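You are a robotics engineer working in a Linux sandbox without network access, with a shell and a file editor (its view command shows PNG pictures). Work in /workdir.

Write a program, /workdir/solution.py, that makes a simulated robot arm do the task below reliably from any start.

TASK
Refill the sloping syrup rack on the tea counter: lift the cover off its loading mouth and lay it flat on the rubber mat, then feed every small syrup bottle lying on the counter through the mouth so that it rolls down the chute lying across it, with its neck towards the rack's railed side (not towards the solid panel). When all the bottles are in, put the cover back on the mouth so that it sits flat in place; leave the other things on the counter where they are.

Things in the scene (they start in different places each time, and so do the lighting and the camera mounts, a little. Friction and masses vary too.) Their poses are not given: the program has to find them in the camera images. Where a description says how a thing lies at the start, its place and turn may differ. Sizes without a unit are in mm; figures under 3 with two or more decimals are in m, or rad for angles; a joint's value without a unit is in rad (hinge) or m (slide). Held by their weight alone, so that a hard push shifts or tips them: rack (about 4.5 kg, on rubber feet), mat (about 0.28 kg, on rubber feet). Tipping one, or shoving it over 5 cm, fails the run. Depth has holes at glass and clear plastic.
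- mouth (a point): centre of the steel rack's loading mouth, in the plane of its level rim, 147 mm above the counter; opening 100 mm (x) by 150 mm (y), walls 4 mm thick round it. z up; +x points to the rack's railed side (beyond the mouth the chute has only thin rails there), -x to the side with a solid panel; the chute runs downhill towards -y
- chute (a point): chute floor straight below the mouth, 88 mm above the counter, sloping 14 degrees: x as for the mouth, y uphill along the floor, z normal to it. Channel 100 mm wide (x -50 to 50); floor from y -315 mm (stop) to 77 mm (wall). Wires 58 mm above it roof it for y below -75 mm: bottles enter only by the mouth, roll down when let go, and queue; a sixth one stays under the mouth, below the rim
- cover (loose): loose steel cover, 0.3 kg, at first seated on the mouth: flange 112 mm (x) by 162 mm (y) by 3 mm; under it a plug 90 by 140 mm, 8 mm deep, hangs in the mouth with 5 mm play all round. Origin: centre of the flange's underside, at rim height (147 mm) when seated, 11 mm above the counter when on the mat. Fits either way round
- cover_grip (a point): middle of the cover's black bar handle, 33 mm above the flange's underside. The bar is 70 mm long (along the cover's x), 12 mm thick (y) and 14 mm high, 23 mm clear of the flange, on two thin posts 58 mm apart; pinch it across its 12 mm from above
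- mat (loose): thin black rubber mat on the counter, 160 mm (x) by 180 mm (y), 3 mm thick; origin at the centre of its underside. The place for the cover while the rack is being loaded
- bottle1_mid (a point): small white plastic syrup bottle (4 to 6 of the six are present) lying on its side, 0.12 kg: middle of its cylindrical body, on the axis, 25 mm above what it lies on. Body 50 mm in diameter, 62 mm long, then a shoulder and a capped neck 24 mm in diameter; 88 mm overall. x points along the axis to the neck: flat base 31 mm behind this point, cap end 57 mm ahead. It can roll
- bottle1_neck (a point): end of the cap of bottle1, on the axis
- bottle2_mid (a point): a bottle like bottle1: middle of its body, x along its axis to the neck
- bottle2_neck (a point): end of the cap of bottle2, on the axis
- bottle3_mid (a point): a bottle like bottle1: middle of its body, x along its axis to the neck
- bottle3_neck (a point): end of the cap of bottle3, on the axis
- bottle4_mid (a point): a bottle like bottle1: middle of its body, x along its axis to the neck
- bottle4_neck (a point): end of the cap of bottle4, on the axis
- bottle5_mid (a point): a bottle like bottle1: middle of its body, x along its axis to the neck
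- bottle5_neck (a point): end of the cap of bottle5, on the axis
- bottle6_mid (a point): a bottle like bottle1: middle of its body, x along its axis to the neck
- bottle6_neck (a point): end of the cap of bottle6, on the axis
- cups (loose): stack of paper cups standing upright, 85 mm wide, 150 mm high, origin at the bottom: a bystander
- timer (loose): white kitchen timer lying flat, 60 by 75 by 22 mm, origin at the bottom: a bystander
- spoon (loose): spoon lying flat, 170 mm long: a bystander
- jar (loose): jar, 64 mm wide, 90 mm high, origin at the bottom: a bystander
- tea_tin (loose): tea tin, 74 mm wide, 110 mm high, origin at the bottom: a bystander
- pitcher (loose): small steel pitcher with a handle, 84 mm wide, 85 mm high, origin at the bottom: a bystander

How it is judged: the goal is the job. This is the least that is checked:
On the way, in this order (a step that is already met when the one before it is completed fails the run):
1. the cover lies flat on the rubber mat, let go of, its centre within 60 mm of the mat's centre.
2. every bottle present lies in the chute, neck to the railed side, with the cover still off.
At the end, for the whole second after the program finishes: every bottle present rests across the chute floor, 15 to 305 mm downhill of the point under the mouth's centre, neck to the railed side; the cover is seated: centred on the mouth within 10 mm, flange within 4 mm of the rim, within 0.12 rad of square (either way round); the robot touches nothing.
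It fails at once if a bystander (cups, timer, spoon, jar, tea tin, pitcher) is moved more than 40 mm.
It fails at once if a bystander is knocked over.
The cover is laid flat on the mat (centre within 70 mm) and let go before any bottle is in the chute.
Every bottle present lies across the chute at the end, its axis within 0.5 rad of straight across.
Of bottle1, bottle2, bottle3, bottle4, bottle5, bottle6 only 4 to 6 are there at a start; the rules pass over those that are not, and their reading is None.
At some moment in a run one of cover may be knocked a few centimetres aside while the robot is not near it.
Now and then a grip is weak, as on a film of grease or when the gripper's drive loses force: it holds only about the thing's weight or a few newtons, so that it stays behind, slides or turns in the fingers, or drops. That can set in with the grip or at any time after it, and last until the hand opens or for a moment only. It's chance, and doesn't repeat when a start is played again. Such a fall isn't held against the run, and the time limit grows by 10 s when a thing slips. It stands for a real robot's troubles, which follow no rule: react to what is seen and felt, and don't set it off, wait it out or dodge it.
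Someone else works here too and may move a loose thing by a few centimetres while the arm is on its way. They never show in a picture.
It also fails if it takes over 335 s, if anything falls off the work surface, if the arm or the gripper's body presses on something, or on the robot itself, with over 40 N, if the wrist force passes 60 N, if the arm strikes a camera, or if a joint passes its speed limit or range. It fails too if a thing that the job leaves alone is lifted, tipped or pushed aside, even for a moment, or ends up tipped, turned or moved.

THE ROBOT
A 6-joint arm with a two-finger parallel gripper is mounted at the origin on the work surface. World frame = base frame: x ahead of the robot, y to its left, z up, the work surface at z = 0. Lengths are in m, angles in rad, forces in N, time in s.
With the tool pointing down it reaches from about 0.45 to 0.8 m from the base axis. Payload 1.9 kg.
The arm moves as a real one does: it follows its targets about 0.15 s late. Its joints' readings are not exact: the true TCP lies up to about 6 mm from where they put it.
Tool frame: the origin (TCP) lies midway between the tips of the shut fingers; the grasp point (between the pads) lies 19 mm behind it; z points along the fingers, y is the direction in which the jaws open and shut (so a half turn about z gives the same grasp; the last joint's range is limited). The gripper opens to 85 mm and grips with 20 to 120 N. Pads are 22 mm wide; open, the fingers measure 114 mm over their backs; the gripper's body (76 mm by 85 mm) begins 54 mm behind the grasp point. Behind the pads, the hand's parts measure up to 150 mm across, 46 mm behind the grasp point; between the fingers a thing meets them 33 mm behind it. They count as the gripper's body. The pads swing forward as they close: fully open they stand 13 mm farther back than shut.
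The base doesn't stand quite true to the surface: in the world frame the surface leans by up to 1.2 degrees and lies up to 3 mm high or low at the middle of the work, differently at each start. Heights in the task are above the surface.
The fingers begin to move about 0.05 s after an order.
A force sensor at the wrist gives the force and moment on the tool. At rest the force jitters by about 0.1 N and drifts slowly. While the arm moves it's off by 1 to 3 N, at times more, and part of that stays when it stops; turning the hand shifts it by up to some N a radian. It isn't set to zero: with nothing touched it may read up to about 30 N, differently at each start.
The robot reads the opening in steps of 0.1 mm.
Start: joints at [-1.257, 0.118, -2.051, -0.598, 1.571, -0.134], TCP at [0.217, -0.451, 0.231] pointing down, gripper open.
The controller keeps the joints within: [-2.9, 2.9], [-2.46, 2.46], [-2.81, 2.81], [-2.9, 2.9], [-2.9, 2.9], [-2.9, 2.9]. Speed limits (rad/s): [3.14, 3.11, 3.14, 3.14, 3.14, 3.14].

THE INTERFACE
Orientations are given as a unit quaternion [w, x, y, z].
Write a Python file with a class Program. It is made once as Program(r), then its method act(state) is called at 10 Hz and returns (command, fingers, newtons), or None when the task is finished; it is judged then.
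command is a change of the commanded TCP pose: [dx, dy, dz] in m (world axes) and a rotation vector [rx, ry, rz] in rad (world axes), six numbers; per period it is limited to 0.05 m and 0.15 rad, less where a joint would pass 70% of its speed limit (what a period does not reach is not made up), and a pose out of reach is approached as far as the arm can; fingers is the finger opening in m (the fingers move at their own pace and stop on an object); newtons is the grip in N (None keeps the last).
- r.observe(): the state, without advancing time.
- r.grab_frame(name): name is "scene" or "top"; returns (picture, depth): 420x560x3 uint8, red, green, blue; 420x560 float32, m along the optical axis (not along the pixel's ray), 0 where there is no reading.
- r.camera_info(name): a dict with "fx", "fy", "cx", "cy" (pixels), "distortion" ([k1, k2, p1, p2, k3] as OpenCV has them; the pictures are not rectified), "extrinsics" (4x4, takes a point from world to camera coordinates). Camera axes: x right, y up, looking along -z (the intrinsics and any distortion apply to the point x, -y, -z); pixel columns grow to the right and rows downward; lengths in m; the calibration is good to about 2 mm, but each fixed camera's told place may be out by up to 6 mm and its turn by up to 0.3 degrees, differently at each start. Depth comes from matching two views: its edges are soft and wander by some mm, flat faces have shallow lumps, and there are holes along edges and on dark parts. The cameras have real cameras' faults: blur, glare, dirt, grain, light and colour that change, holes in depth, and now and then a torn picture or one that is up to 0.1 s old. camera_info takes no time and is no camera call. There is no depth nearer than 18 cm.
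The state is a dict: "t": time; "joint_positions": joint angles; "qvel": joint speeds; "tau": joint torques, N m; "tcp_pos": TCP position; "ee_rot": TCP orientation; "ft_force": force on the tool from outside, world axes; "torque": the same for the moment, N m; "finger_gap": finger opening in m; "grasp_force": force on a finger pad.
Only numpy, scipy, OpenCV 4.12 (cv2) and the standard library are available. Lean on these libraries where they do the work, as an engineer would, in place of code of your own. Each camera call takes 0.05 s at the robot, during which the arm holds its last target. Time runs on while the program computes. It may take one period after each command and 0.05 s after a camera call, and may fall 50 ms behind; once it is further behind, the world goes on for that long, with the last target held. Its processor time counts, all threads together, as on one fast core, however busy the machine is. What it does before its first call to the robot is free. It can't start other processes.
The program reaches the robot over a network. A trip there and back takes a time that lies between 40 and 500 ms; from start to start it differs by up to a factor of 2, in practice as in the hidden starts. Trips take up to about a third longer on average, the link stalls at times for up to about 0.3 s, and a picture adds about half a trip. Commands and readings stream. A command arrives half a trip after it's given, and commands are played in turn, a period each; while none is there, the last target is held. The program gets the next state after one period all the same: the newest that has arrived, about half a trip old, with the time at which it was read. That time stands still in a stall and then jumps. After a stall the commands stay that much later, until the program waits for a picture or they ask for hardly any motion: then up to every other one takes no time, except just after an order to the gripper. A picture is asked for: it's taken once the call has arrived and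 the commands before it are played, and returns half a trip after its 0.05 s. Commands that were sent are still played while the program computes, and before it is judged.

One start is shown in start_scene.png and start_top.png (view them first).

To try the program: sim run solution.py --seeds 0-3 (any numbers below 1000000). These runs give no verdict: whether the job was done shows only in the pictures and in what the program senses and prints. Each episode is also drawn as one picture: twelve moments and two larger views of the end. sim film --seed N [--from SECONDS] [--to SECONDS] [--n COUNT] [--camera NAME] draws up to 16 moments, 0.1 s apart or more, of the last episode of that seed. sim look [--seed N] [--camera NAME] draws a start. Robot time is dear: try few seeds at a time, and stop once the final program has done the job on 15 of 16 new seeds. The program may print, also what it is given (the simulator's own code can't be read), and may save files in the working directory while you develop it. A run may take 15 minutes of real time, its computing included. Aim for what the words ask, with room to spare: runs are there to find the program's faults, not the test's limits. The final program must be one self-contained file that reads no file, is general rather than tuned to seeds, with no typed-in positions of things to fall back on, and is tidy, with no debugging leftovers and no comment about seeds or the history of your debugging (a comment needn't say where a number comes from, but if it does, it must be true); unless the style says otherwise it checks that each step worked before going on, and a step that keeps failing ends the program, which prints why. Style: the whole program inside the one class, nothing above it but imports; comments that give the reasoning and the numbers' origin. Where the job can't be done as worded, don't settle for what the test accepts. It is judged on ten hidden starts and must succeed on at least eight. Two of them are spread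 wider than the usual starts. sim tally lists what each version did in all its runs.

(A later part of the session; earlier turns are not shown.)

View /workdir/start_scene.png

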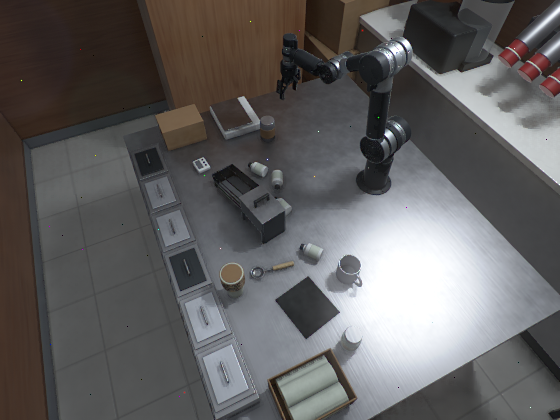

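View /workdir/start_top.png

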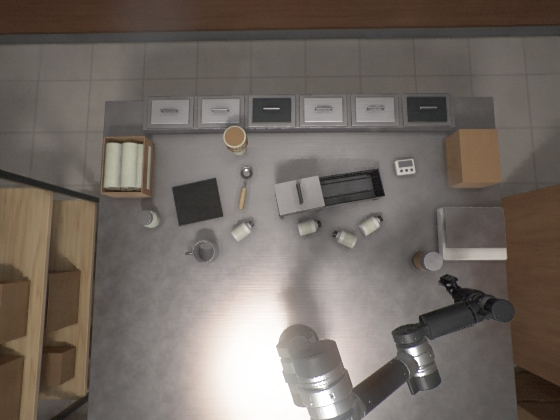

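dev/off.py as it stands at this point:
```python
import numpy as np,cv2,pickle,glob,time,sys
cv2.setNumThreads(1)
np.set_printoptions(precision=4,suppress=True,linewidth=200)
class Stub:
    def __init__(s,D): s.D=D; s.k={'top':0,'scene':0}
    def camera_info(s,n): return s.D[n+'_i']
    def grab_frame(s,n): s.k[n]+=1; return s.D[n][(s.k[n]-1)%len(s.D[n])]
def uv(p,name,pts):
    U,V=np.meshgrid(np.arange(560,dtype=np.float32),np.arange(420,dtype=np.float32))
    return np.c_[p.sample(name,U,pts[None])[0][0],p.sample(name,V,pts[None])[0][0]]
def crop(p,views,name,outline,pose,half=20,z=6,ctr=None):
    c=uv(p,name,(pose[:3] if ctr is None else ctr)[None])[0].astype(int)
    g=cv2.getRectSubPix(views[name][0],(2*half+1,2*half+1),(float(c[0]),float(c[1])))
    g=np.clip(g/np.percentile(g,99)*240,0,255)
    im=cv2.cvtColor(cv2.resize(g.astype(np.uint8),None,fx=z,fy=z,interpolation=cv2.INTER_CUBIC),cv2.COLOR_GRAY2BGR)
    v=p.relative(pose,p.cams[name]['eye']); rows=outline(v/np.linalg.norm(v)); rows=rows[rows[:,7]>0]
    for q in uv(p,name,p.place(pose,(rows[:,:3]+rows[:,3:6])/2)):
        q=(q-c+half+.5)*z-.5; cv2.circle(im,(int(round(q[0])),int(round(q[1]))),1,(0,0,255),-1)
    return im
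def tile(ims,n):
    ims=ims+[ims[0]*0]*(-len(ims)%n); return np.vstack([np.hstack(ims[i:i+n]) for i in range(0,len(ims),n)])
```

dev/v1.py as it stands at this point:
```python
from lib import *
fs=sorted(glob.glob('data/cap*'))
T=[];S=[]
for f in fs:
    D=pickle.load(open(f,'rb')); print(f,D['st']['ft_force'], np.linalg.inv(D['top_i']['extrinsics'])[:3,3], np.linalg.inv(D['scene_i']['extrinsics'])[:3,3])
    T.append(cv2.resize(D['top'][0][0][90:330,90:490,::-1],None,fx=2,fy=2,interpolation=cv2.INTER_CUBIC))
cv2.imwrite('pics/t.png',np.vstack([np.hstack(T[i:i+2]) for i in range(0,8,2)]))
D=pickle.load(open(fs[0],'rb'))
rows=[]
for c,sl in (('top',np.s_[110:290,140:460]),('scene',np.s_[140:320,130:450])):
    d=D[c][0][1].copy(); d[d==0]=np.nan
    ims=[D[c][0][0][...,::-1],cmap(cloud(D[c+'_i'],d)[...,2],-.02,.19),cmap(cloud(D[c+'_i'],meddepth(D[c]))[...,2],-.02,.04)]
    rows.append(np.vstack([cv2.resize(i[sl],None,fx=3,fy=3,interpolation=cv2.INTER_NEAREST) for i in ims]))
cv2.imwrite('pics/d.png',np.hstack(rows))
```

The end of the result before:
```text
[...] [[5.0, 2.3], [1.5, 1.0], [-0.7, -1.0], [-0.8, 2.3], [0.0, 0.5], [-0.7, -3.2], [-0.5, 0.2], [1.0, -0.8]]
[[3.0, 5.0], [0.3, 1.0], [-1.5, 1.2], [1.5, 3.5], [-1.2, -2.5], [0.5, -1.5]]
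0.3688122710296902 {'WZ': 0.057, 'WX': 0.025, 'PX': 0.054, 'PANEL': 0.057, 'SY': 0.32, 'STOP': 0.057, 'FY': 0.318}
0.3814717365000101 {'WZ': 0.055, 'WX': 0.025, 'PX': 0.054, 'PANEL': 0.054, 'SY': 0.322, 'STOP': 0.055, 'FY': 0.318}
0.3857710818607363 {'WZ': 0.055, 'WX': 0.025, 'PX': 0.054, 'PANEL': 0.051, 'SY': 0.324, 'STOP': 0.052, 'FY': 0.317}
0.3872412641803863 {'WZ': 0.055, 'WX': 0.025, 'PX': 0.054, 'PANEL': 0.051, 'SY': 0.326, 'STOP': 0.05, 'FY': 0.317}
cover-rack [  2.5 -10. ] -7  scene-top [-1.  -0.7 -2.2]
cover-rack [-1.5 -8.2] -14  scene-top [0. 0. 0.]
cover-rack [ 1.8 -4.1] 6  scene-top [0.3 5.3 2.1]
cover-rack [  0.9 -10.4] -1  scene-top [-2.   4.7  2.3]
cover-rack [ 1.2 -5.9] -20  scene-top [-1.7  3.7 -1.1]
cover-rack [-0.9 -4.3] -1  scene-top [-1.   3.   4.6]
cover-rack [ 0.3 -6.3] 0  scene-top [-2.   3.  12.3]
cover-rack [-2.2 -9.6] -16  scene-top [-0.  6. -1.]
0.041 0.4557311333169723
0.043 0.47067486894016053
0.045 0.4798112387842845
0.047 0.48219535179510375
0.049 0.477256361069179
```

```bash
cd /workdir; cp dev/vision.txt dev/vision0.txt; sed -i 's/views\[name\] = (cv2.GaussianBlur(grey, (0, 0), 0.5)/views[name] = (cv2.GaussianBlur(grey * grey \/ 255, (0, 0), 0.5)/; s/(grey.mean(1, keepdims=True) + 20)/(2 * grey.mean(1, keepdims=True) + 10)/' dev/vision.txt; sed -i 's/WZ=.06;WX=.025;PX=.053;SY=.318;FY=.315;PANEL=.06;STOP=.06/WZ=.059;WX=.025;PX=.054;SY=.318;FY=.312;PANEL=.056;STOP=.056/;s/CAP_START=.045/CAP_START=.046/' dev/head0.txt;  OMP_NUM_THREADS=1 python3 dev/t2.py
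```

```text
[[4.0, 3.5], [1.0, 1.5], [-2.0, -0.3], [0.2, -1.0], [1.0, 1.3], [1.3, 0.0], [-0.5, -1.0]]
[[3.0, 4.3], [0.8, 2.3], [-0.5, -1.5], [0.7, -0.8], [-1.8, 0.0], [-0.5, -1.2], [0.3, 0.0], [1.0, 1.3]]
[[4.7, 3.5], [1.0, 1.5], [0.2, -0.5], [1.5, -2.0], [-1.0, -3.7], [-1.5, 1.2]]
[[1.8, 5.2], [0.5, 1.5], [0.7, -0.8], [-0.3, 0.5], [0.0, 1.0], [-0.5, -1.3]]
[[2.2, 3.7], [0.5, 0.0], [1.0, -1.5], [-0.3, 0.8], [-0.5, 0.5], [0.0, 0.5]]
[[2.0, 6.0], [-0.5, 2.0], [-0.2, -0.5], [-0.5, 2.0], [1.0, -1.5], [1.0, -2.3], [0.5, 0.5], [-1.5, 0.3]]
[[4.8, 3.2], [1.5, 1.0], [-0.3, 2.0], [-0.5, -1.5], [-0.0, 0.2], [-0.5, 0.3], [-1.2, -2.5], [1.0, -0.5]]
[[6.0, 3.0], [1.2, 3.7], [-3.0, -4.0], [-1.0, -2.5], [1.8, 8.7], [-0.2, -5.2]]
0.3593975688536995 {'WZ': 0.056, 'WX': 0.025, 'PX': 0.054, 'PANEL': 0.053, 'SY': 0.32, 'STOP': 0.053, 'FY': 0.314}
0.36738101643841004 {'WZ': 0.054, 'WX': 0.025, 'PX': 0.054, 'PANEL': 0.05, 'SY': 0.321, 'STOP': 0.051, 'FY': 0.313}
0.36828954348047316 {'WZ': 0.054, 'WX': 0.025, 'PX': 0.054, 'PANEL': 0.049, 'SY': 0.322, 'STOP': 0.05, 'FY': 0.313}
0.36828954348047316 {'WZ': 0.054, 'WX': 0.025, 'PX': 0.054, 'PANEL': 0.049, 'SY': 0.322, 'STOP': 0.05, 'FY': 0.313}
cover-rack [ 2.6 -6.7] -16  scene-top [-2.7  1.3  7.8]
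cover-rack [-1.4 -5.5] -13  scene-top [-2.   0.5  9. ]
cover-rack [ 1.3 -1.2] 14  scene-top [1.3 3.5 3.2]
cover-rack [ 0.6 -4.4] -7  scene-top [-2.   6.5 -1. ]
cover-rack [ 1.5 -1.6] -22  scene-top [-1.5  5.3 -2.3]
cover-rack [-1.1  0.2] -2  scene-top [-1.7  3.8  6.7]
cover-rack [ 0.9 -1.4] -5  scene-top [-1.5  0.  12.3]
cover-rack [-3.1 -6.1] -20  scene-top [ 3.   3.  -6.7]
0.041 0.4430998354010015
0.043 0.457331052694433
0.045 0.4652264522302669
0.047 0.46751252135660165
0.049 0.4633810997791836
```

```bash
cd /workdir; cp dev/vision0.txt dev/vision.txt; cat > dev/t3.py <<'E'
exec(open('dev/t2.py').read().split('def tot')[0].replace('    print([','    ([ '))
def part(p,sl):
    return lambda v: p.cover_outline(v)[sl]
s4=[.002,.002,.002,.03,0,0]
for (p,V,c,m,bs),cov in zip(ALL,C):
    print('z handle/flange/all',[round(p.refine(part(p,sl),cov,s4,V)[0][2]*1000,1) for sl in (np.s_[:26],np.s_[26:],np.s_[:])],'mat',round(p.refine(p.mat_outline,m,s4,V)[0][2]*1000,1),'rack',round(p.refine(p.rack_outline,p.rack,[.002,.002,.002,.009,0,0],V)[0][2]*1000,1),[round(p.refine(p.bottle_outline,b,s4,V)[0][2]*1000,1) for b in bs])
cv2.imwrite('pics/d.png',tile([crop(p,V,n,p.cover_outline,p.refine(p.cover_outline,cov,st,{n:V[n]})[0],30,7) for (p,V,c,m,bs),cov in list(zip(ALL,C))[:4] for n in V],4))
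E
OMP_NUM_THREADS=1 python3 dev/t3.py | sed 's/np.float64//g'
```

View /workdir/pics/d.png

```text
z handle/flange/all [(142.0), (142.5), (141.0)] mat -3.5 rack -3.5 [(27.0), (25.0), (21.3), (23.7), (26.5)]
z handle/flange/all [(140.3), (142.0), (140.5)] mat -4.5 rack -5.0 [(28.5), (25.5), (24.8), (26.0), (24.2), (22.5)]
z handle/flange/all [(140.5), (139.0), (139.8)] mat -3.8 rack -10.0 [(24.0), (25.0), (23.8), (23.5)]
z handle/flange/all [(139.5), (140.5), (140.0)] mat -2.8 rack -7.3 [(24.8), (25.0), (23.5), (26.3)]
z handle/flange/all [(142.0), (143.5), (142.2)] mat -1.5 rack -4.5 [(26.5), (24.3), (25.0), (25.2)]
z handle/flange/all [(133.0), (142.3), (140.5)] mat -2.5 rack -5.8 [(25.5), (22.5), (25.0), (24.5), (26.0), (27.7)]
z handle/flange/all [(141.5), (140.5), (141.0)] mat -3.0 rack -8.0 [(25.7), (23.8), (24.5), (28.3), (24.0), (24.0)]
z handle/flange/all [(139.5), (138.7), (139.5)] mat -3.0 rack -7.8 [(24.8), (18.5), (26.8), (28.0)]
```

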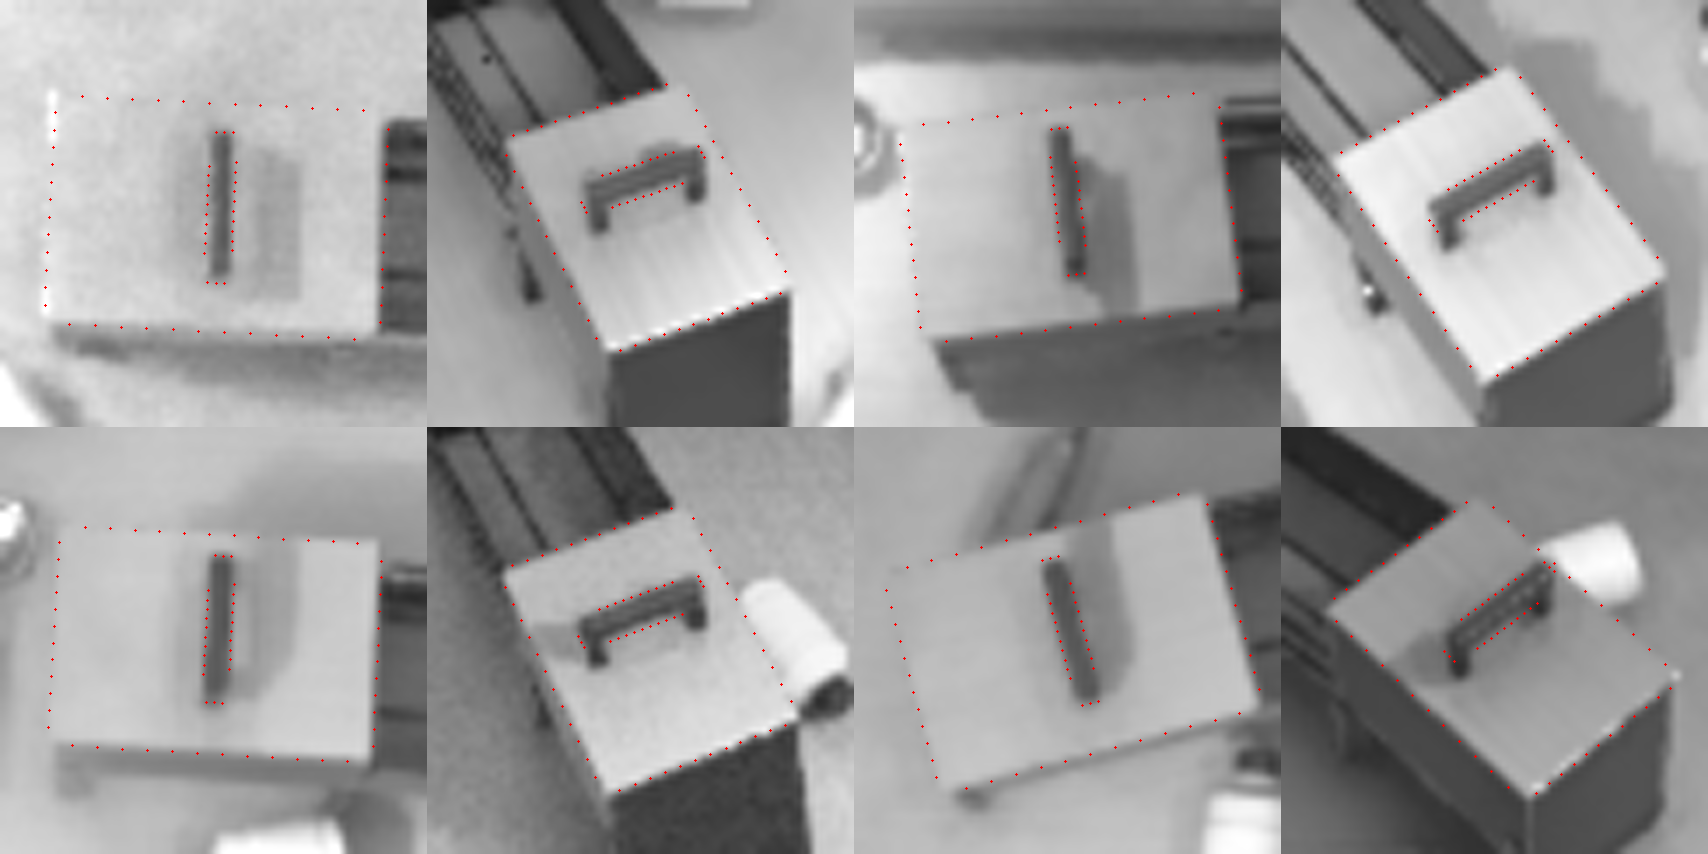

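```bash
cd /workdir; cat > dev/motion.txt <<'E'
    # ------------------------------------------------------------------ moving
    # These are generators: each value they yield is one period's command. The hand's pose is that
    # of the TCP, with z up the hand, y across the jaws and a yaw that isn't wrapped.

    def hand(self):
        """The hand's pose by the joint readings."""
        w, x, y, z = self.state["ee_rot"]
        turn = self.lean.inv() * Rotation.from_quat([x, y, z, w]) * Rotation.from_euler("x", np.pi)
        yaw, pitch, roll = turn.as_euler("ZYX")
        q = self.state["joint_positions"]
        yaw = q[0] - q[5] + self.wrap(yaw - q[0] + q[5])
        return np.r_[self.lean.inv().apply(self.state["tcp_pos"] - self.origin), yaw, pitch, roll]

    def force(self):
        return self.lean.inv().apply(self.state["ft_force"])

    def step(self, pose):
        shift = self.lean.apply(pose[:3] - self.target[:3])
        turn = self.lean.apply((self.turn(pose) * self.turn(self.target).inv()).as_rotvec())
        self.target = np.array(pose)
        yield np.r_[shift, turn], self.opening, self.grip

    def wait(self, periods):
        for _ in range(periods):
            yield from self.step(self.target)

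    def move(self, goal, speed=0.3, arc=False):
        """Ease to `goal`, straight or on an arc about the base, at a mean speed of `speed`."""
        start, ends = self.target, np.array([self.target, goal])
        if arc:
            ends[:, :2] = np.c_[np.hypot(ends[:, 0], ends[:, 1]), np.arctan2(ends[:, 1], ends[:, 0])]
        # Easing peaks at 1.57 times the mean, so 0.85 rad/s keeps under the 0.15 rad a period.
        seconds = max(np.linalg.norm(goal[:3] - start[:3]) / speed, np.linalg.norm(goal[3:] - start[3:]) / 0.85,
                      np.sqrt(np.linalg.norm(goal[:3] - start[:3]) / 0.25))
        count = int(np.ceil(seconds * 10))
        for k in range(1, count + 1):
            pose = ends[0] + (ends[1] - ends[0]) * (1 - np.cos(np.pi * k / count)) / 2
            if arc:
                pose[:2] = pose[0] * np.cos(pose[1]), pose[0] * np.sin(pose[1])
            yield from self.step(pose)

    def settle(self):
        start = self.state["t"]
        while self.state["t"] < start + 1.5:
            yield from self.wait(1)
            error = self.hand() - self.target
            if np.linalg.norm(error[:3]) < 0.0007 and np.abs(error[3:]).max() < 0.004:
                return

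    def fingers(self, opening, grip=None):
        """Order the fingers and wait until they have stopped."""
        self.opening, self.grip = opening, grip or self.grip
        start, first = self.state["t"], self.state["finger_gap"]
        since, last = start, first
        while self.state["t"] < start + 3:
            yield from self.wait(1)
            now, gap = self.state["t"], self.state["finger_gap"]
            if abs(gap - last) > 0.0003:
                since, last = now, gap
            if abs(gap - opening) < 0.001 or (now - since > 0.15 and (abs(gap - first) > 0.002 or now > start + 1)):
                return
E
sed -i 's/WZ=.059;WX=.025;PX=.054;SY=.318;FY=.312;PANEL=.056;STOP=.056/WZ=.059;WX=.025;PX=.054;SY=.320;FY=.313;PANEL=.055;STOP=.055/' dev/head0.txt
cat > dev/exp1.txt <<'E'
    def act(self,state):
        self.state=state
        if not hasattr(self,'gen'):
            self.gen=self.run(); self.log=[]; self.shots=[]; self.tag=''
        c=next(self.gen,None)
        self.log.append((self.tag,state,self.hand(),self.target.copy(),self.opening))
        if c is None:
            import pickle; pickle.dump(dict(log=self.log,shots=self.shots,cams=self.cams,rack=self.rack,lean=self.lean,origin=self.origin),open('/workdir/data/exp1.pkl','wb'))
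        return c
    def shot(self,tag):
        self.shots.append((tag,self.hand(),self.grab(1)))
    def creep(self,d,far,v=.0005,lim=6):
        yield from self.settle(); yield from self.wait(2)
        f0=self.force(); d=np.array(d,float); s=self.target.copy()
        for k in range(int(far/v)):
            yield from self.step(self.target+np.r_[d*v,0,0,0])
            if -(self.force()-f0)@d>lim: break
        yield from self.wait(10)
        print(self.tag,'hand',self.relative(self.rack,self.hand()[:3]).round(4),'lead',(self.target-self.hand())[:3].round(4),'F',(self.force()-f0).round(1))
    def run(self):
        V=self.grab(3); self.level_cameras(V); self.target=self.hand(); self.opening=.05; self.grip=20
        self.rack=self.find_rack(V)[0]
        c={n:self.search(self.cover_outline,.06,self.rack[:3]+[0,0,.147],[self.rack[3]],.028,{n:V[n]})[0] for n in V}
        self.align_cameras({n:[c[n][:2]] for n in V}); cov=(c['top']+c['scene'])/2
        self.rack=self.search(self.rack_outline,.22,cov[:3]*[1,1,0],self.rack[3]+np.array([-.02,0,.02]),.012,V)[0]
        mat=self.find_mat(V)[0]; bs=[b[1] for b in self.find_bottles(V) if b[2]<.1]
        R=lambda x,y,z:np.r_[self.place(self.rack,[x,y,z]),self.rack[3],0,0]
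        up=lambda p,z:np.r_[p[:2],z,p[3:]]
        self.tag='go'; yield from self.move(up(cov,.24),arc=True); yield from self.settle(); self.shot('hovercover')
        yield from self.move(up(cov,.166),.06); yield from self.settle()
        self.tag='close'; yield from self.fingers(0,20); yield from self.wait(5); yield from self.fingers(0,60)
        self.tag='lift'; yield from self.move(up(cov,.21),.05); yield from self.settle(); self.shot('heldcover')
        mat[3]=cov[3]+self.wrap(2*(mat[3]-cov[3]))/2
        self.tag='carry'; yield from self.move(up(mat,.21),arc=True); yield from self.move(up(mat,.042))
        self.tag='matdown'; yield from self.creep([0,0,-1],.03)
        self.tag='open'; yield from self.fingers(.05); yield from self.move(up(mat,.21)); self.opening=0
        yield from self.move(R(0,0,.21),arc=True); yield from self.move(R(-.052,0,.16))
        self.tag='rim'; yield from self.creep([0,0,-1],.03)
        ex=self.turn(self.rack).apply([1,0,0]); ey=self.turn(self.rack).apply([0,1,0])
        self.tag='m'; yield from self.move(R(-.052,0,.16)); yield from self.move(R(-.025,0,.16)); yield from self.move(R(-.025,0,.132),.06)
        self.tag='x-'; yield from self.creep(-ex,.03)
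        self.tag='m';yield from self.move(R(.025,0,.132)); self.tag='x+'; yield from self.creep(ex,.03)
        self.tag='m';yield from self.move(R(0,.045,.132)); self.tag='y+'; yield from self.creep(ey,.04)
        self.tag='m';yield from self.move(R(0,-.045,.132)); self.tag='y-'; yield from self.creep(-ey,.04)
        self.tag='m';yield from self.move(R(0,0,.132)); yield from self.move(R(0,0,.21))
        b=max(bs,key=lambda b:-self.relative(self.rack,b[:3])[0]); b[3]=self.wrap(b[3])
        yield from self.move(up(b,.2),arc=True); self.opening=.075; yield from self.move(up(b,.09)); yield from self.settle(); self.shot('hoverbottle')
        yield from self.move(up(b,.011),.06); yield from self.settle(); self.tag='closeb'; yield from self.fingers(0,40)
        self.tag='m'; yield from self.move(up(b,.19)); yield from self.move(R(-.15,0,.19),arc=True); yield from self.settle(); self.shot('held')
        yield from self.move(R(-.15,0,.19)+[0,0,0,0,0,.45]); yield from self.settle(); self.shot('heldroll')
        yield from self.move(R(-.15,0,.19)+[0,0,0,0,.4,0]); yield from self.settle(); self.shot('heldpitch')
        yield from self.move(R(-.013,0,.18)); yield from self.settle(); self.shot('heldmouth')
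        yield from self.move(R(-.013,0,.18)+[0,0,0,0,0,.45]); yield from self.settle(); self.shot('heldmouthroll')
        yield from self.move(R(-.013,0,.18)); yield from self.move(R(-.013,0,.165))
        self.tag='insert'; yield from self.creep([0,0,-1],.08,.001)
        self.tag='open'; yield from self.move(self.target+[0,0,.005,0,0,0]); yield from self.fingers(.066); yield from self.move(up(self.target,.21),.08); yield from self.wait(10); self.shot('after')
        self.opening=0; yield from self.move(up(b,.2),arc=True); yield from self.move(up(b,.012)); self.tag='table'; yield from self.creep([0,0,-1],.03)
        self.tag='m'; yield from self.move(up(b,.2)); yield from self.move(np.array([.22,-.45,.23,-1.12,0,0]),arc=True); yield from self.settle(); self.shot('park')
E
cat dev/head0.txt dev/vision.txt dev/motion.txt dev/exp1.txt > dev/exp1.py; sim run dev/exp1.py --seeds 7
```

```text
seed 7: stopped at 93.27 s: the force at the wrist passed 60 N (93.27 s, 1.93 s of it while the program computed)
  peaks (forces smoothed over 0.04 s; joint_speed as a share of its limit): {'wrist_N': 61.02, 'joint_speed': 0.39}; upsets: ['cover knocked at 22.0 s']
  printed:
    matdown hand [-0.0024  0.3281  0.0325] lead [-0.0005 -0.0004 -0.0025] F [-8.6 -3.7 20.3]
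    rim hand [-0.051  -0.0006  0.1429] lead [-0.001   0.0006 -0.0024] F [-13.2   3.1  18. ]
    x- hand [-0.0381 -0.0004  0.1326] lead [-0.0004  0.0004 -0.0006] F [ 7.8 -0.5 -6.1]
    x+ hand [ 0.0425 -0.0004  0.1323] lead [ 0.0004  0.0005 -0.0003] F [-9.6 -0.9  5.1]
    y+ hand [0.0002 0.0584 0.1326] lead [-0.0003  0.0036 -0.0006] F [ -1.8 -12.1   1.1]
    y- hand [ 0.0002 -0.0664  0.1323] lead [-0.0001 -0.0026 -0.0003] F [-3.1 11.5  1.8]
    insert hand [-0.011  -0.0005  0.1533] lead [-0.002   0.0004 -0.0033] F [-0.1 -0.1 13.1]
seed 7 drawn, picture: /workdir/pics/film_9_7.png
1 run
```

View /workdir/pics/film_9_7.png

```bash
cd /workdir; sim film --seed 7 --from 60 --to 93 --n 16; ls data
```

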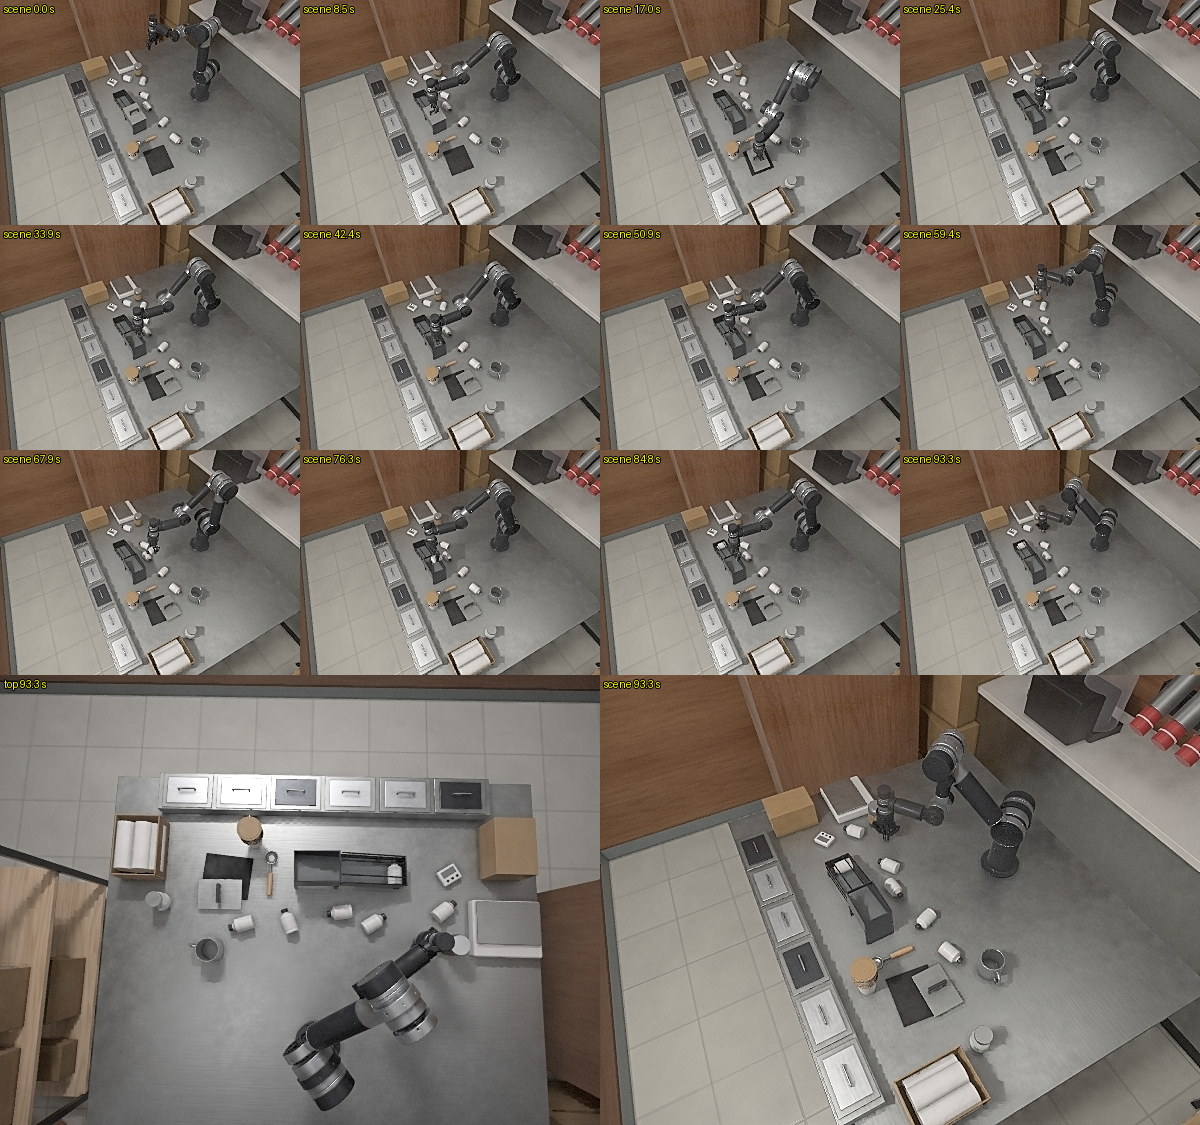

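```text
picture: /workdir/pics/part_0_7.png
cap00_91343.pkl
cap01_92448.pkl
cap02_92535.pkl
cap03_92568.pkl
cap04_2944.pkl
cap05_3205.pkl
cap06_3690.pkl
cap07_3932.pkl
```

```bash
cd /workdir; python3 - <<'E'
s=open('dev/exp1.txt').read()
s=s.replace("        if c is None:\n","        if c is None or self.tag!=getattr(self,'lt',''):\n            self.lt=self.tag\n")
s=s.replace("rack=self.rack,","rack=getattr(self,'rack',None),")
s=s.replace("yield from self.step(self.target+np.r_[d*v,0,0,0])","lead=(self.target-self.hand())[:3]@d\n            yield from self.step(self.target+np.r_[d*np.clip(.003-lead,0,v),0,0,0])").replace("range(int(far/v))","range(2*int(far/v))")
s=s.replace("yield from self.wait(10)\n        print","yield from self.wait(6 if self.tag!='table' else 0)\n        print")
s=s.replace("self.creep([0,0,-1],.03)\n        self.tag='m'; yield from self.move(up(b,.2))","self.creep([0,0,-1],.03,.0003,4)\n        self.tag='m'; yield from self.move(up(b,.2))")
open('dev/exp1.txt','w').write(s)
E
cat dev/head0.txt dev/vision.txt dev/motion.txt dev/exp1.txt > dev/exp1.py; sim run dev/exp1.py --seeds 7
cat > dev/t4.py <<'E'
from off import *
D=pickle.load(open('data/exp1.pkl','rb')); L=D['log']
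for tag in ('close','matdown','rim','x-','y+','closeb','insert','table'):
    I=[i for i,l in enumerate(L) if l[0]==tag]; f0=L[I[0]][1]['ft_force']; print(tag,len(I))
    for i in range(I[-1]-13,I[-1]+(5 if tag=='table' else 1)):
        _,s,h,t,o=L[i]; print('  %.2f'%s['t'],(h[:3]*1000).round(1),((t-h)[:3]*1000).round(1),(s['ft_force']-f0).round(1),round(s['finger_gap']*1000,1),round(s['grasp_force'],1))
E
python3 dev/t4.py
```

```text
seed 7: ran (97.47 s, 1.96 s of it while the program computed)
  peaks (forces smoothed over 0.04 s; joint_speed as a share of its limit): {'wrist_N': 32.69, 'joint_speed': 0.51}; upsets: ['cover knocked at 20.9 s']
  printed:
    matdown hand [-0.0011  0.3278  0.0379] lead [-0.001  -0.0002 -0.0028] F [-8.  -4.2 18.5]
    rim hand [-0.0508 -0.0006  0.1429] lead [-0.0012  0.0005 -0.0027] F [-13.5   3.2  19.8]
    x- hand [-0.0381 -0.0004  0.1326] lead [-0.0004  0.0004 -0.0006] F [ 8.2 -0.2 -5.3]
    x+ hand [ 0.0425 -0.0004  0.1323] lead [ 0.0004  0.0004 -0.0003] F [-9.9 -0.3  5.6]
    y+ hand [0.0002 0.0581 0.1325] lead [-0.0003  0.0027 -0.0005] F [ -1.5 -10.1   1.4]
    y- hand [ 0.0002 -0.0665  0.1323] lead [-0.0001 -0.0025 -0.0003] F [-2.3 10.6  2.2]
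    insert hand [-0.0119 -0.0003  0.1542] lead [-0.0011  0.0002 -0.002 ] F [-0.1 -0.8  9.2]
    table hand [-0.2505 -0.3609 -0.0009] lead [-0.0002  0.0003 -0.0018] F [-3.6  4.6  8.1]
seed 7 drawn, picture: /workdir/pics/film_10_7.png
1 run
close 24
  10.62 [603.5  21.6 166.5] [-0.2  0.2 -0.5] [ 0.1 -0.4  0.5] 11.4 23.7
  10.72 [603.5  21.6 166.5] [-0.2  0.2 -0.5] [ 0.  -0.6  0.6] 11.4 23.7
  10.82 [603.5  21.6 166.5] [-0.2  0.2 -0.5] [ 0.2 -0.7  0.5] 11.4 23.7
  10.92 [603.5  21.6 166.5] [-0.2  0.2 -0.5] [ 0.1 -0.5  0.4] 11.4 23.7
  11.03 [603.5  21.6 166.5] [-0.2  0.2 -0.5] [ 0.  -0.7  0.3] 11.4 23.7
  11.11 [603.5  21.6 166.5] [-0.2  0.2 -0.5] [ 0.1 -1.   0.3] 11.4 23.7
  11.22 [603.6  21.6 166.6] [-0.2  0.2 -0.6] [-0.6 -0.6  6.3] 10.4 63.4
  11.32 [603.6  21.6 166.6] [-0.2  0.2 -0.6] [-0.7 -0.6  6.2] 10.4 63.4
  11.37 [603.6  21.6 166.6] [-0.2  0.2 -0.6] [-0.7 -0.7  6.2] 10.4 63.4
  11.37 [603.6  21.6 166.6] [-0.2  0.2 -0.6] [-0.7 -0.7  6.2] 10.4 63.4
  11.61 [603.6  21.6 166.6] [-0.2  0.2 -0.6] [-0.7 -0.6  6.3] 10.4 63.4
  11.72 [603.6  21.6 166.6] [-0.2  0.2 -0.6] [-0.7 -0.8  6. ] 10.4 63.4
  11.82 [603.6  21.6 166.6] [-0.2  0.2 -0.6] [-0.5 -0.6  6.1] 10.4 63.4
  11.90 [603.6  21.6 166.6] [-0.2  0.2 -0.6] [-0.6 -0.3  6.3] 10.4 63.4
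matdown 33
  17.85 [587.6 351.2  41.2] [-0.1  0.3 -2.7] [ 1.5  1.1 -0.6] 9.9 64.2
  17.95 [587.6 351.2  40.7] [-0.1  0.3 -2.7] [1.8 1.1 0. ] 9.9 64.2
  18.05 [587.6 351.2  40.2] [-0.1  0.3 -2.7] [1.9 0.8 0.5] 9.9 64.2
  18.12 [587.6 351.2  39.9] [-0.1  0.3 -2.9] [1.2 1.1 0.2] 9.9 64.2
  18.25 [587.6 351.2  39.2] [-0.1  0.3 -2.7] [1.7 0.6 0.3] 9.9 64.2
  18.35 [587.5 351.2  38.7] [-0.   0.3 -2.7] [1.4 1.  0.3] 9.9 64.2
  18.45 [587.6 351.2  38.3] [-0.1  0.3 -2.8] [0.7 1.1 1.6] 9.9 64.4
  18.55 [587.7 351.3  38.1] [-0.2  0.2 -3. ] [-1.6  0.3  4.9] 9.9 64.8
  18.65 [587.8 351.4  38. ] [-0.3  0.1 -2.9] [-2.5 -1.4  8.8] 9.9 65.3
  18.75 [588.  351.5  38. ] [-0.5 -0.  -2.9] [-4.2 -2.5 13. ] 9.9 65.8
  18.84 [588.2 351.6  38. ] [-0.7 -0.1 -2.9] [-5.1 -2.6 15.7] 9.9 66.2
  18.95 [588.4 351.7  38. ] [-0.9 -0.2 -2.9] [-6.4 -3.2 18.2] 9.9 66.5
  19.05 [588.5 351.7  37.9] [-1.  -0.2 -2.8] [-6.7 -3.3 17.9] 9.9 66.6
  19.15 [588.5 351.7  37.9] [-1.  -0.2 -2.8] [-6.5 -3.5 18.4] 9.9 66.6
rim 60
  27.15 [550.   21.8 146.4] [-0.1  0.5 -2.8] [ 0.   0.1 -0.6] 0.0 0.0
  27.24 [550.   21.8 146. ] [-0.1  0.5 -2.8] [-0.1  0.3 -0.7] 0.0 0.0
  27.35 [550.   21.8 145.4] [-0.1  0.5 -2.8] [-0.   0.6 -0.8] 0.0 0.0
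  27.45 [550.   21.8 144.9] [-0.1  0.5 -2.8] [-0.2  0.5 -1. ] 0.0 0.0
  27.55 [550.   21.8 144.4] [-0.1  0.5 -2.8] [-0.1  0.4 -0.9] 0.0 0.0
  27.64 [550.   21.8 144. ] [-0.1  0.5 -2.8] [-0.3  0.5 -0.9] 0.0 0.0
  27.73 [550.   21.8 143.5] [-0.1  0.5 -2.9] [-0.4  0.3 -0.9] 0.0 0.0
  27.84 [550.1  21.8 143.2] [-0.2  0.5 -3. ] [-2.5  0.6  3. ] 0.0 1.9
  27.93 [550.3  21.8 143.1] [-0.4  0.5 -2.9] [-6.3  0.6  7.6] 0.0 4.2
  28.04 [550.5  21.7 143. ] [-0.6  0.6 -2.8] [-9.9  1.5 11.8] -0.0 6.4
  28.15 [550.7  21.7 143. ] [-0.8  0.6 -2.8] [-13.8   1.9  16.5] -0.0 8.7
  28.25 [550.9  21.7 142.9] [-1.   0.6 -2.7] [-13.6   3.3  18.1] -0.0 9.5
  28.35 [551.1  21.7 142.9] [-1.2  0.6 -2.7] [-13.6   3.6  18.5] -0.0 9.7
  28.45 [551.1  21.7 142.9] [-1.2  0.6 -2.7] [-14.2   3.5  18.8] -0.0 9.7
x- 39
  32.25 [569.2  23.8 132.5] [-2.3 -0.9 -0.5] [-0.   0.5 -0.6] 0.0 0.0
  32.35 [568.7  23.6 132.5] [-2.3 -0.7 -0.5] [-0.3  0.3 -0.5] 0.0 0.0
  32.45 [568.2  23.2 132.5] [-2.3 -0.3 -0.5] [-0.2  0.5 -0.6] 0.0 0.0
  32.55 [567.7  22.9 132.5] [-2.3 -0.1 -0.5] [-0.2  0.6 -1. ] 0.0 0.0
  32.65 [567.2  22.8 132.5] [-2.3  0.  -0.5] [-0.2  0.6 -0.3] 0.0 0.0
  32.74 [566.8  22.7 132.5] [-2.4  0.1 -0.5] [-0.5  0.4 -0.5] 0.0 0.0
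  32.84 [566.3  22.6 132.5] [-2.4  0.2 -0.5] [ 0.5  0.5 -0.8] 0.0 0.4
  32.95 [565.9  22.7 132.6] [-2.5  0.1 -0.6] [ 5.3 -0.  -4.6] 0.0 2.7
  33.04 [565.6  22.6 132.6] [-2.2  0.2 -0.6] [ 7.3  1.  -6.2] 0.0 3.7
  33.15 [565.1  22.5 132.6] [-1.7  0.3 -0.6] [ 7.3  0.2 -5.6] 0.0 3.7
  33.24 [564.6  22.5 132.6] [-1.2  0.3 -0.6] [ 7.3  0.2 -5.9] 0.0 3.7
  33.34 [564.2  22.4 132.6] [-0.8  0.4 -0.6] [ 7.6  0.2 -5.7] 0.0 3.7
  33.43 [563.9  22.4 132.6] [-0.5  0.4 -0.6] [ 7.8  0.1 -5.7] 0.0 3.7
  33.53 [563.8  22.4 132.6] [-0.4  0.4 -0.6] [ 7.5  0.3 -5.7] 0.0 3.7
y+ 48
  43.36 [600.4  79.3 133.6] [-0.7  2.9 -1.6] [-1.3  1.4 -1. ] 0.0 0.0
  43.36 [600.4  79.3 133.6] [-0.7  3.  -1.6] [-1.3  1.4 -1. ] 0.0 0.0
  43.64 [599.9  80.7 132.7] [-0.2  2.1 -0.7] [-1.   1.2 -1.9] 0.0 0.0
  43.75 [599.9  81.  132.6] [-0.2  2.3 -0.6] [-1.   1.5 -1.1] 0.0 0.0
  43.85 [599.8  81.2 132.6] [-0.2  2.5 -0.6] [-1.   1.1 -0.8] 0.0 0.0
  43.95 [599.8  81.7 132.6] [-0.2  2.6 -0.6] [-1.2  1.1 -1. ] -0.0 0.2
  44.05 [599.8  81.9 132.6] [-0.2  2.9 -0.6] [-1.3 -1.8 -1. ] -0.0 1.5
  44.13 [599.8  82.  132.5] [-0.2  3.  -0.5] [-1.2 -4.  -0.7] -0.0 2.4
  44.23 [599.8  82.1 132.5] [-0.2  2.9 -0.5] [-1.8 -6.3 -0.6] -0.0 3.6
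  44.35 [599.8  82.1 132.5] [-0.3  2.8 -0.5] [-2.4 -7.3  0.1] -0.0 4.2
  44.42 [599.9  82.2 132.5] [-0.3  2.8 -0.5] [-2.4 -7.9  0. ] -0.0 4.7
  44.55 [599.9  82.3 132.5] [-0.3  2.7 -0.5] [-2.4 -9.1  0.3] -0.0 5.1
  44.63 [599.9  82.3 132.5] [-0.3  2.7 -0.5] [-2.7 -9.1  0.2] -0.0 5.2
  44.75 [599.9  82.3 132.5] [-0.3  2.7 -0.5] [-2.7 -9.2  0.3] -0.0 5.2
closeb 8
  59.58 [ 364.6 -345.4   35.9] [  0.2  -0.1 -23.9] [-0.4  0.5  0.9] 75.0 0.0
  59.68 [ 364.3 -345.    28. ] [  0.6  -0.5 -17. ] [-0.3  0.7  0.1] 75.0 0.0
  59.77 [ 363.8 -344.5   22.2] [  1.   -1.  -11.2] [-0.1 -0.  -0.3] 75.0 0.0
  59.87 [ 363.5 -344.1   16.6] [ 1.3 -1.4 -5.6] [-0.7  0.8  0.3] 75.0 0.0
  59.98 [ 364.  -344.7   13.2] [ 0.8 -0.8 -2.2] [ 0.3  0.9 -0.2] 75.0 0.0
  60.09 [ 364.4 -345.3   11.7] [ 0.4 -0.2 -0.7] [-0.   0.2 -0.1] 75.0 0.0
  60.19 [ 364.7 -345.6   11.7] [ 0.1  0.1 -0.7] [0. 0. 0.] 75.0 0.0
  60.29 [ 364.8 -345.7   11.8] [-0.   0.2 -0.8] [-0.2  0.2 -0.3] 75.0 0.0
  60.39 [ 364.9 -345.8   11.8] [-0.1  0.3 -0.8] [ 0.2  0.1 -0.1] 75.0 0.0
  60.48 [ 364.9 -345.8   11.7] [-0.1  0.3 -0.7] [-0.1  0.2 -0.1] 68.1 0.0
  60.52 [ 364.9 -345.8   11.7] [-0.1  0.3 -0.7] [ 0.2  0.1 -0.4] 63.4 0.0
  60.52 [ 364.9 -345.8   11.7] [-0.1  0.3 -0.7] [ 0.2  0.1 -0.4] 63.4 0.0
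  60.78 [ 365.2 -346.2   12. ] [-0.4  0.7 -1. ] [-0.   0.4  0.1] 48.6 41.0
  60.88 [ 365.2 -346.2   12. ] [-0.4  0.7 -1. ] [-0.1  0.1  0.3] 48.6 41.0
insert 38
  78.12 [588.9  23.6 158.2] [-0.   0.1 -3. ] [-0.3 -0.2 -0.3] 48.6 41.1
  78.21 [588.9  23.7 157.9] [-0.  0. -3.] [-0.  -0.1 -0.4] 48.6 41.1
  78.32 [589.   23.7 157.6] [-0.1  0.  -3. ] [-0.  -0.5 -0.5] 48.6 41.1
  78.42 [589.   23.7 156.8] [-0.1  0.1 -3. ] [-0.6 -0.6 -0.5] 48.6 41.1
  78.52 [589.   23.7 156. ] [-0.1  0.1 -3. ] [-0.1 -0.6  0.4] 48.6 41.3
  78.61 [589.2  23.7 155.8] [-0.3  0.1 -3. ] [-0.  -0.2  1.3] 48.6 41.3
  78.72 [589.3  23.6 155.6] [-0.4  0.1 -3. ] [-0.4 -0.6  2.6] 48.6 41.4
  78.82 [589.4  23.6 155.2] [-0.6  0.1 -3. ] [-0.5 -0.5  4.9] 48.6 41.6
  78.92 [589.7  23.6 154.8] [-0.8  0.2 -2.6] [ 0.6 -0.4  6.8] 48.6 41.7
  78.99 [589.7  23.6 154.6] [-0.9  0.2 -2.4] [ 0.2 -0.5  7. ] 48.6 41.7
  79.11 [589.8  23.6 154.5] [-1.   0.2 -2.2] [-0.1 -0.7  7.7] 48.6 41.8
  79.22 [589.9  23.6 154.3] [-1.1  0.2 -2.1] [-0.1 -0.7  8.1] 48.6 41.7
  79.32 [590.   23.5 154.2] [-1.1  0.2 -2. ] [-0.4 -0.7  8.5] 48.6 41.8
  79.40 [590.   23.5 154.2] [-1.1  0.2 -2. ] [-0.3 -0.9  8.5] 48.6 41.8
table 61
  90.88 [ 364.9 -345.7    3.1] [-0.1  0.2 -1.9] [-1.3  0.4  2.1] 0.0 0.0
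  90.97 [ 364.9 -345.7    2.8] [-0.1  0.2 -1.9] [-1.3  0.4  2.1] 0.0 0.0
  91.06 [ 364.9 -345.7    2.5] [-0.1  0.2 -1.9] [-1.3  0.3  2.1] 0.0 0.0
  91.17 [ 364.9 -345.7    2.2] [-0.1  0.2 -1.9] [-1.   0.1  2.1] 0.0 0.0
  91.27 [ 364.9 -345.7    1.9] [-0.1  0.2 -1.9] [-1.6  0.4  2.1] 0.0 0.0
  91.37 [ 365.  -345.6    1.6] [-0.2  0.1 -1.9] [-1.   0.9  2.4] 0.0 0.0
  91.47 [ 365.  -345.6    1.3] [-0.2  0.1 -1.9] [-1.1  0.7  2.1] 0.0 0.0
  91.55 [ 365.  -345.7    1.1] [-0.2  0.2 -2. ] [-1.2  0.6  2.4] 0.0 0.0
  91.66 [ 365.  -345.7    0.7] [-0.2  0.2 -1.9] [-1.1  0.4  2. ] 0.0 0.0
  91.76 [ 365.  -345.7    0.4] [-0.2  0.2 -1.9] [-1.3  0.5  2.5] 0.0 0.0
  91.87 [ 365.  -345.7    0.1] [-0.2  0.2 -1.9] [-1.4  0.4  2.1] 0.0 0.0
  91.94 [ 365.  -345.7   -0.1] [-0.2  0.2 -2. ] [-0.8  0.6  2.3] 0.0 0.0
  92.05 [ 365.  -345.7   -0.4] [-0.2  0.2 -2. ] [-1.1  0.5  2.1] 0.0 0.0
  92.17 [ 365.  -345.7   -0.8] [-0.1  0.2 -1.9] [-1.5  0.5  2.1] 0.0 0.0
  92.28 [ 365.  -345.8   -0.9] [-0.2  0.3  3.2] [-5.   5.1 10.3] 0.0 4.1
  92.38 [ 365.1 -345.8   -0.9] [-0.3  0.3 17.6] [-8.1  8.9 16.7] 0.0 7.0
  92.47 [ 365.1 -345.9   -0.9] [-0.3  0.4 40. ] [-12.6  13.9  24. ] 0.0 10.7
  92.57 [ 365.2 -345.9   -1. ] [-0.4  0.4 68.3] [-15.3  17.   27.9] 0.0 12.7
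```

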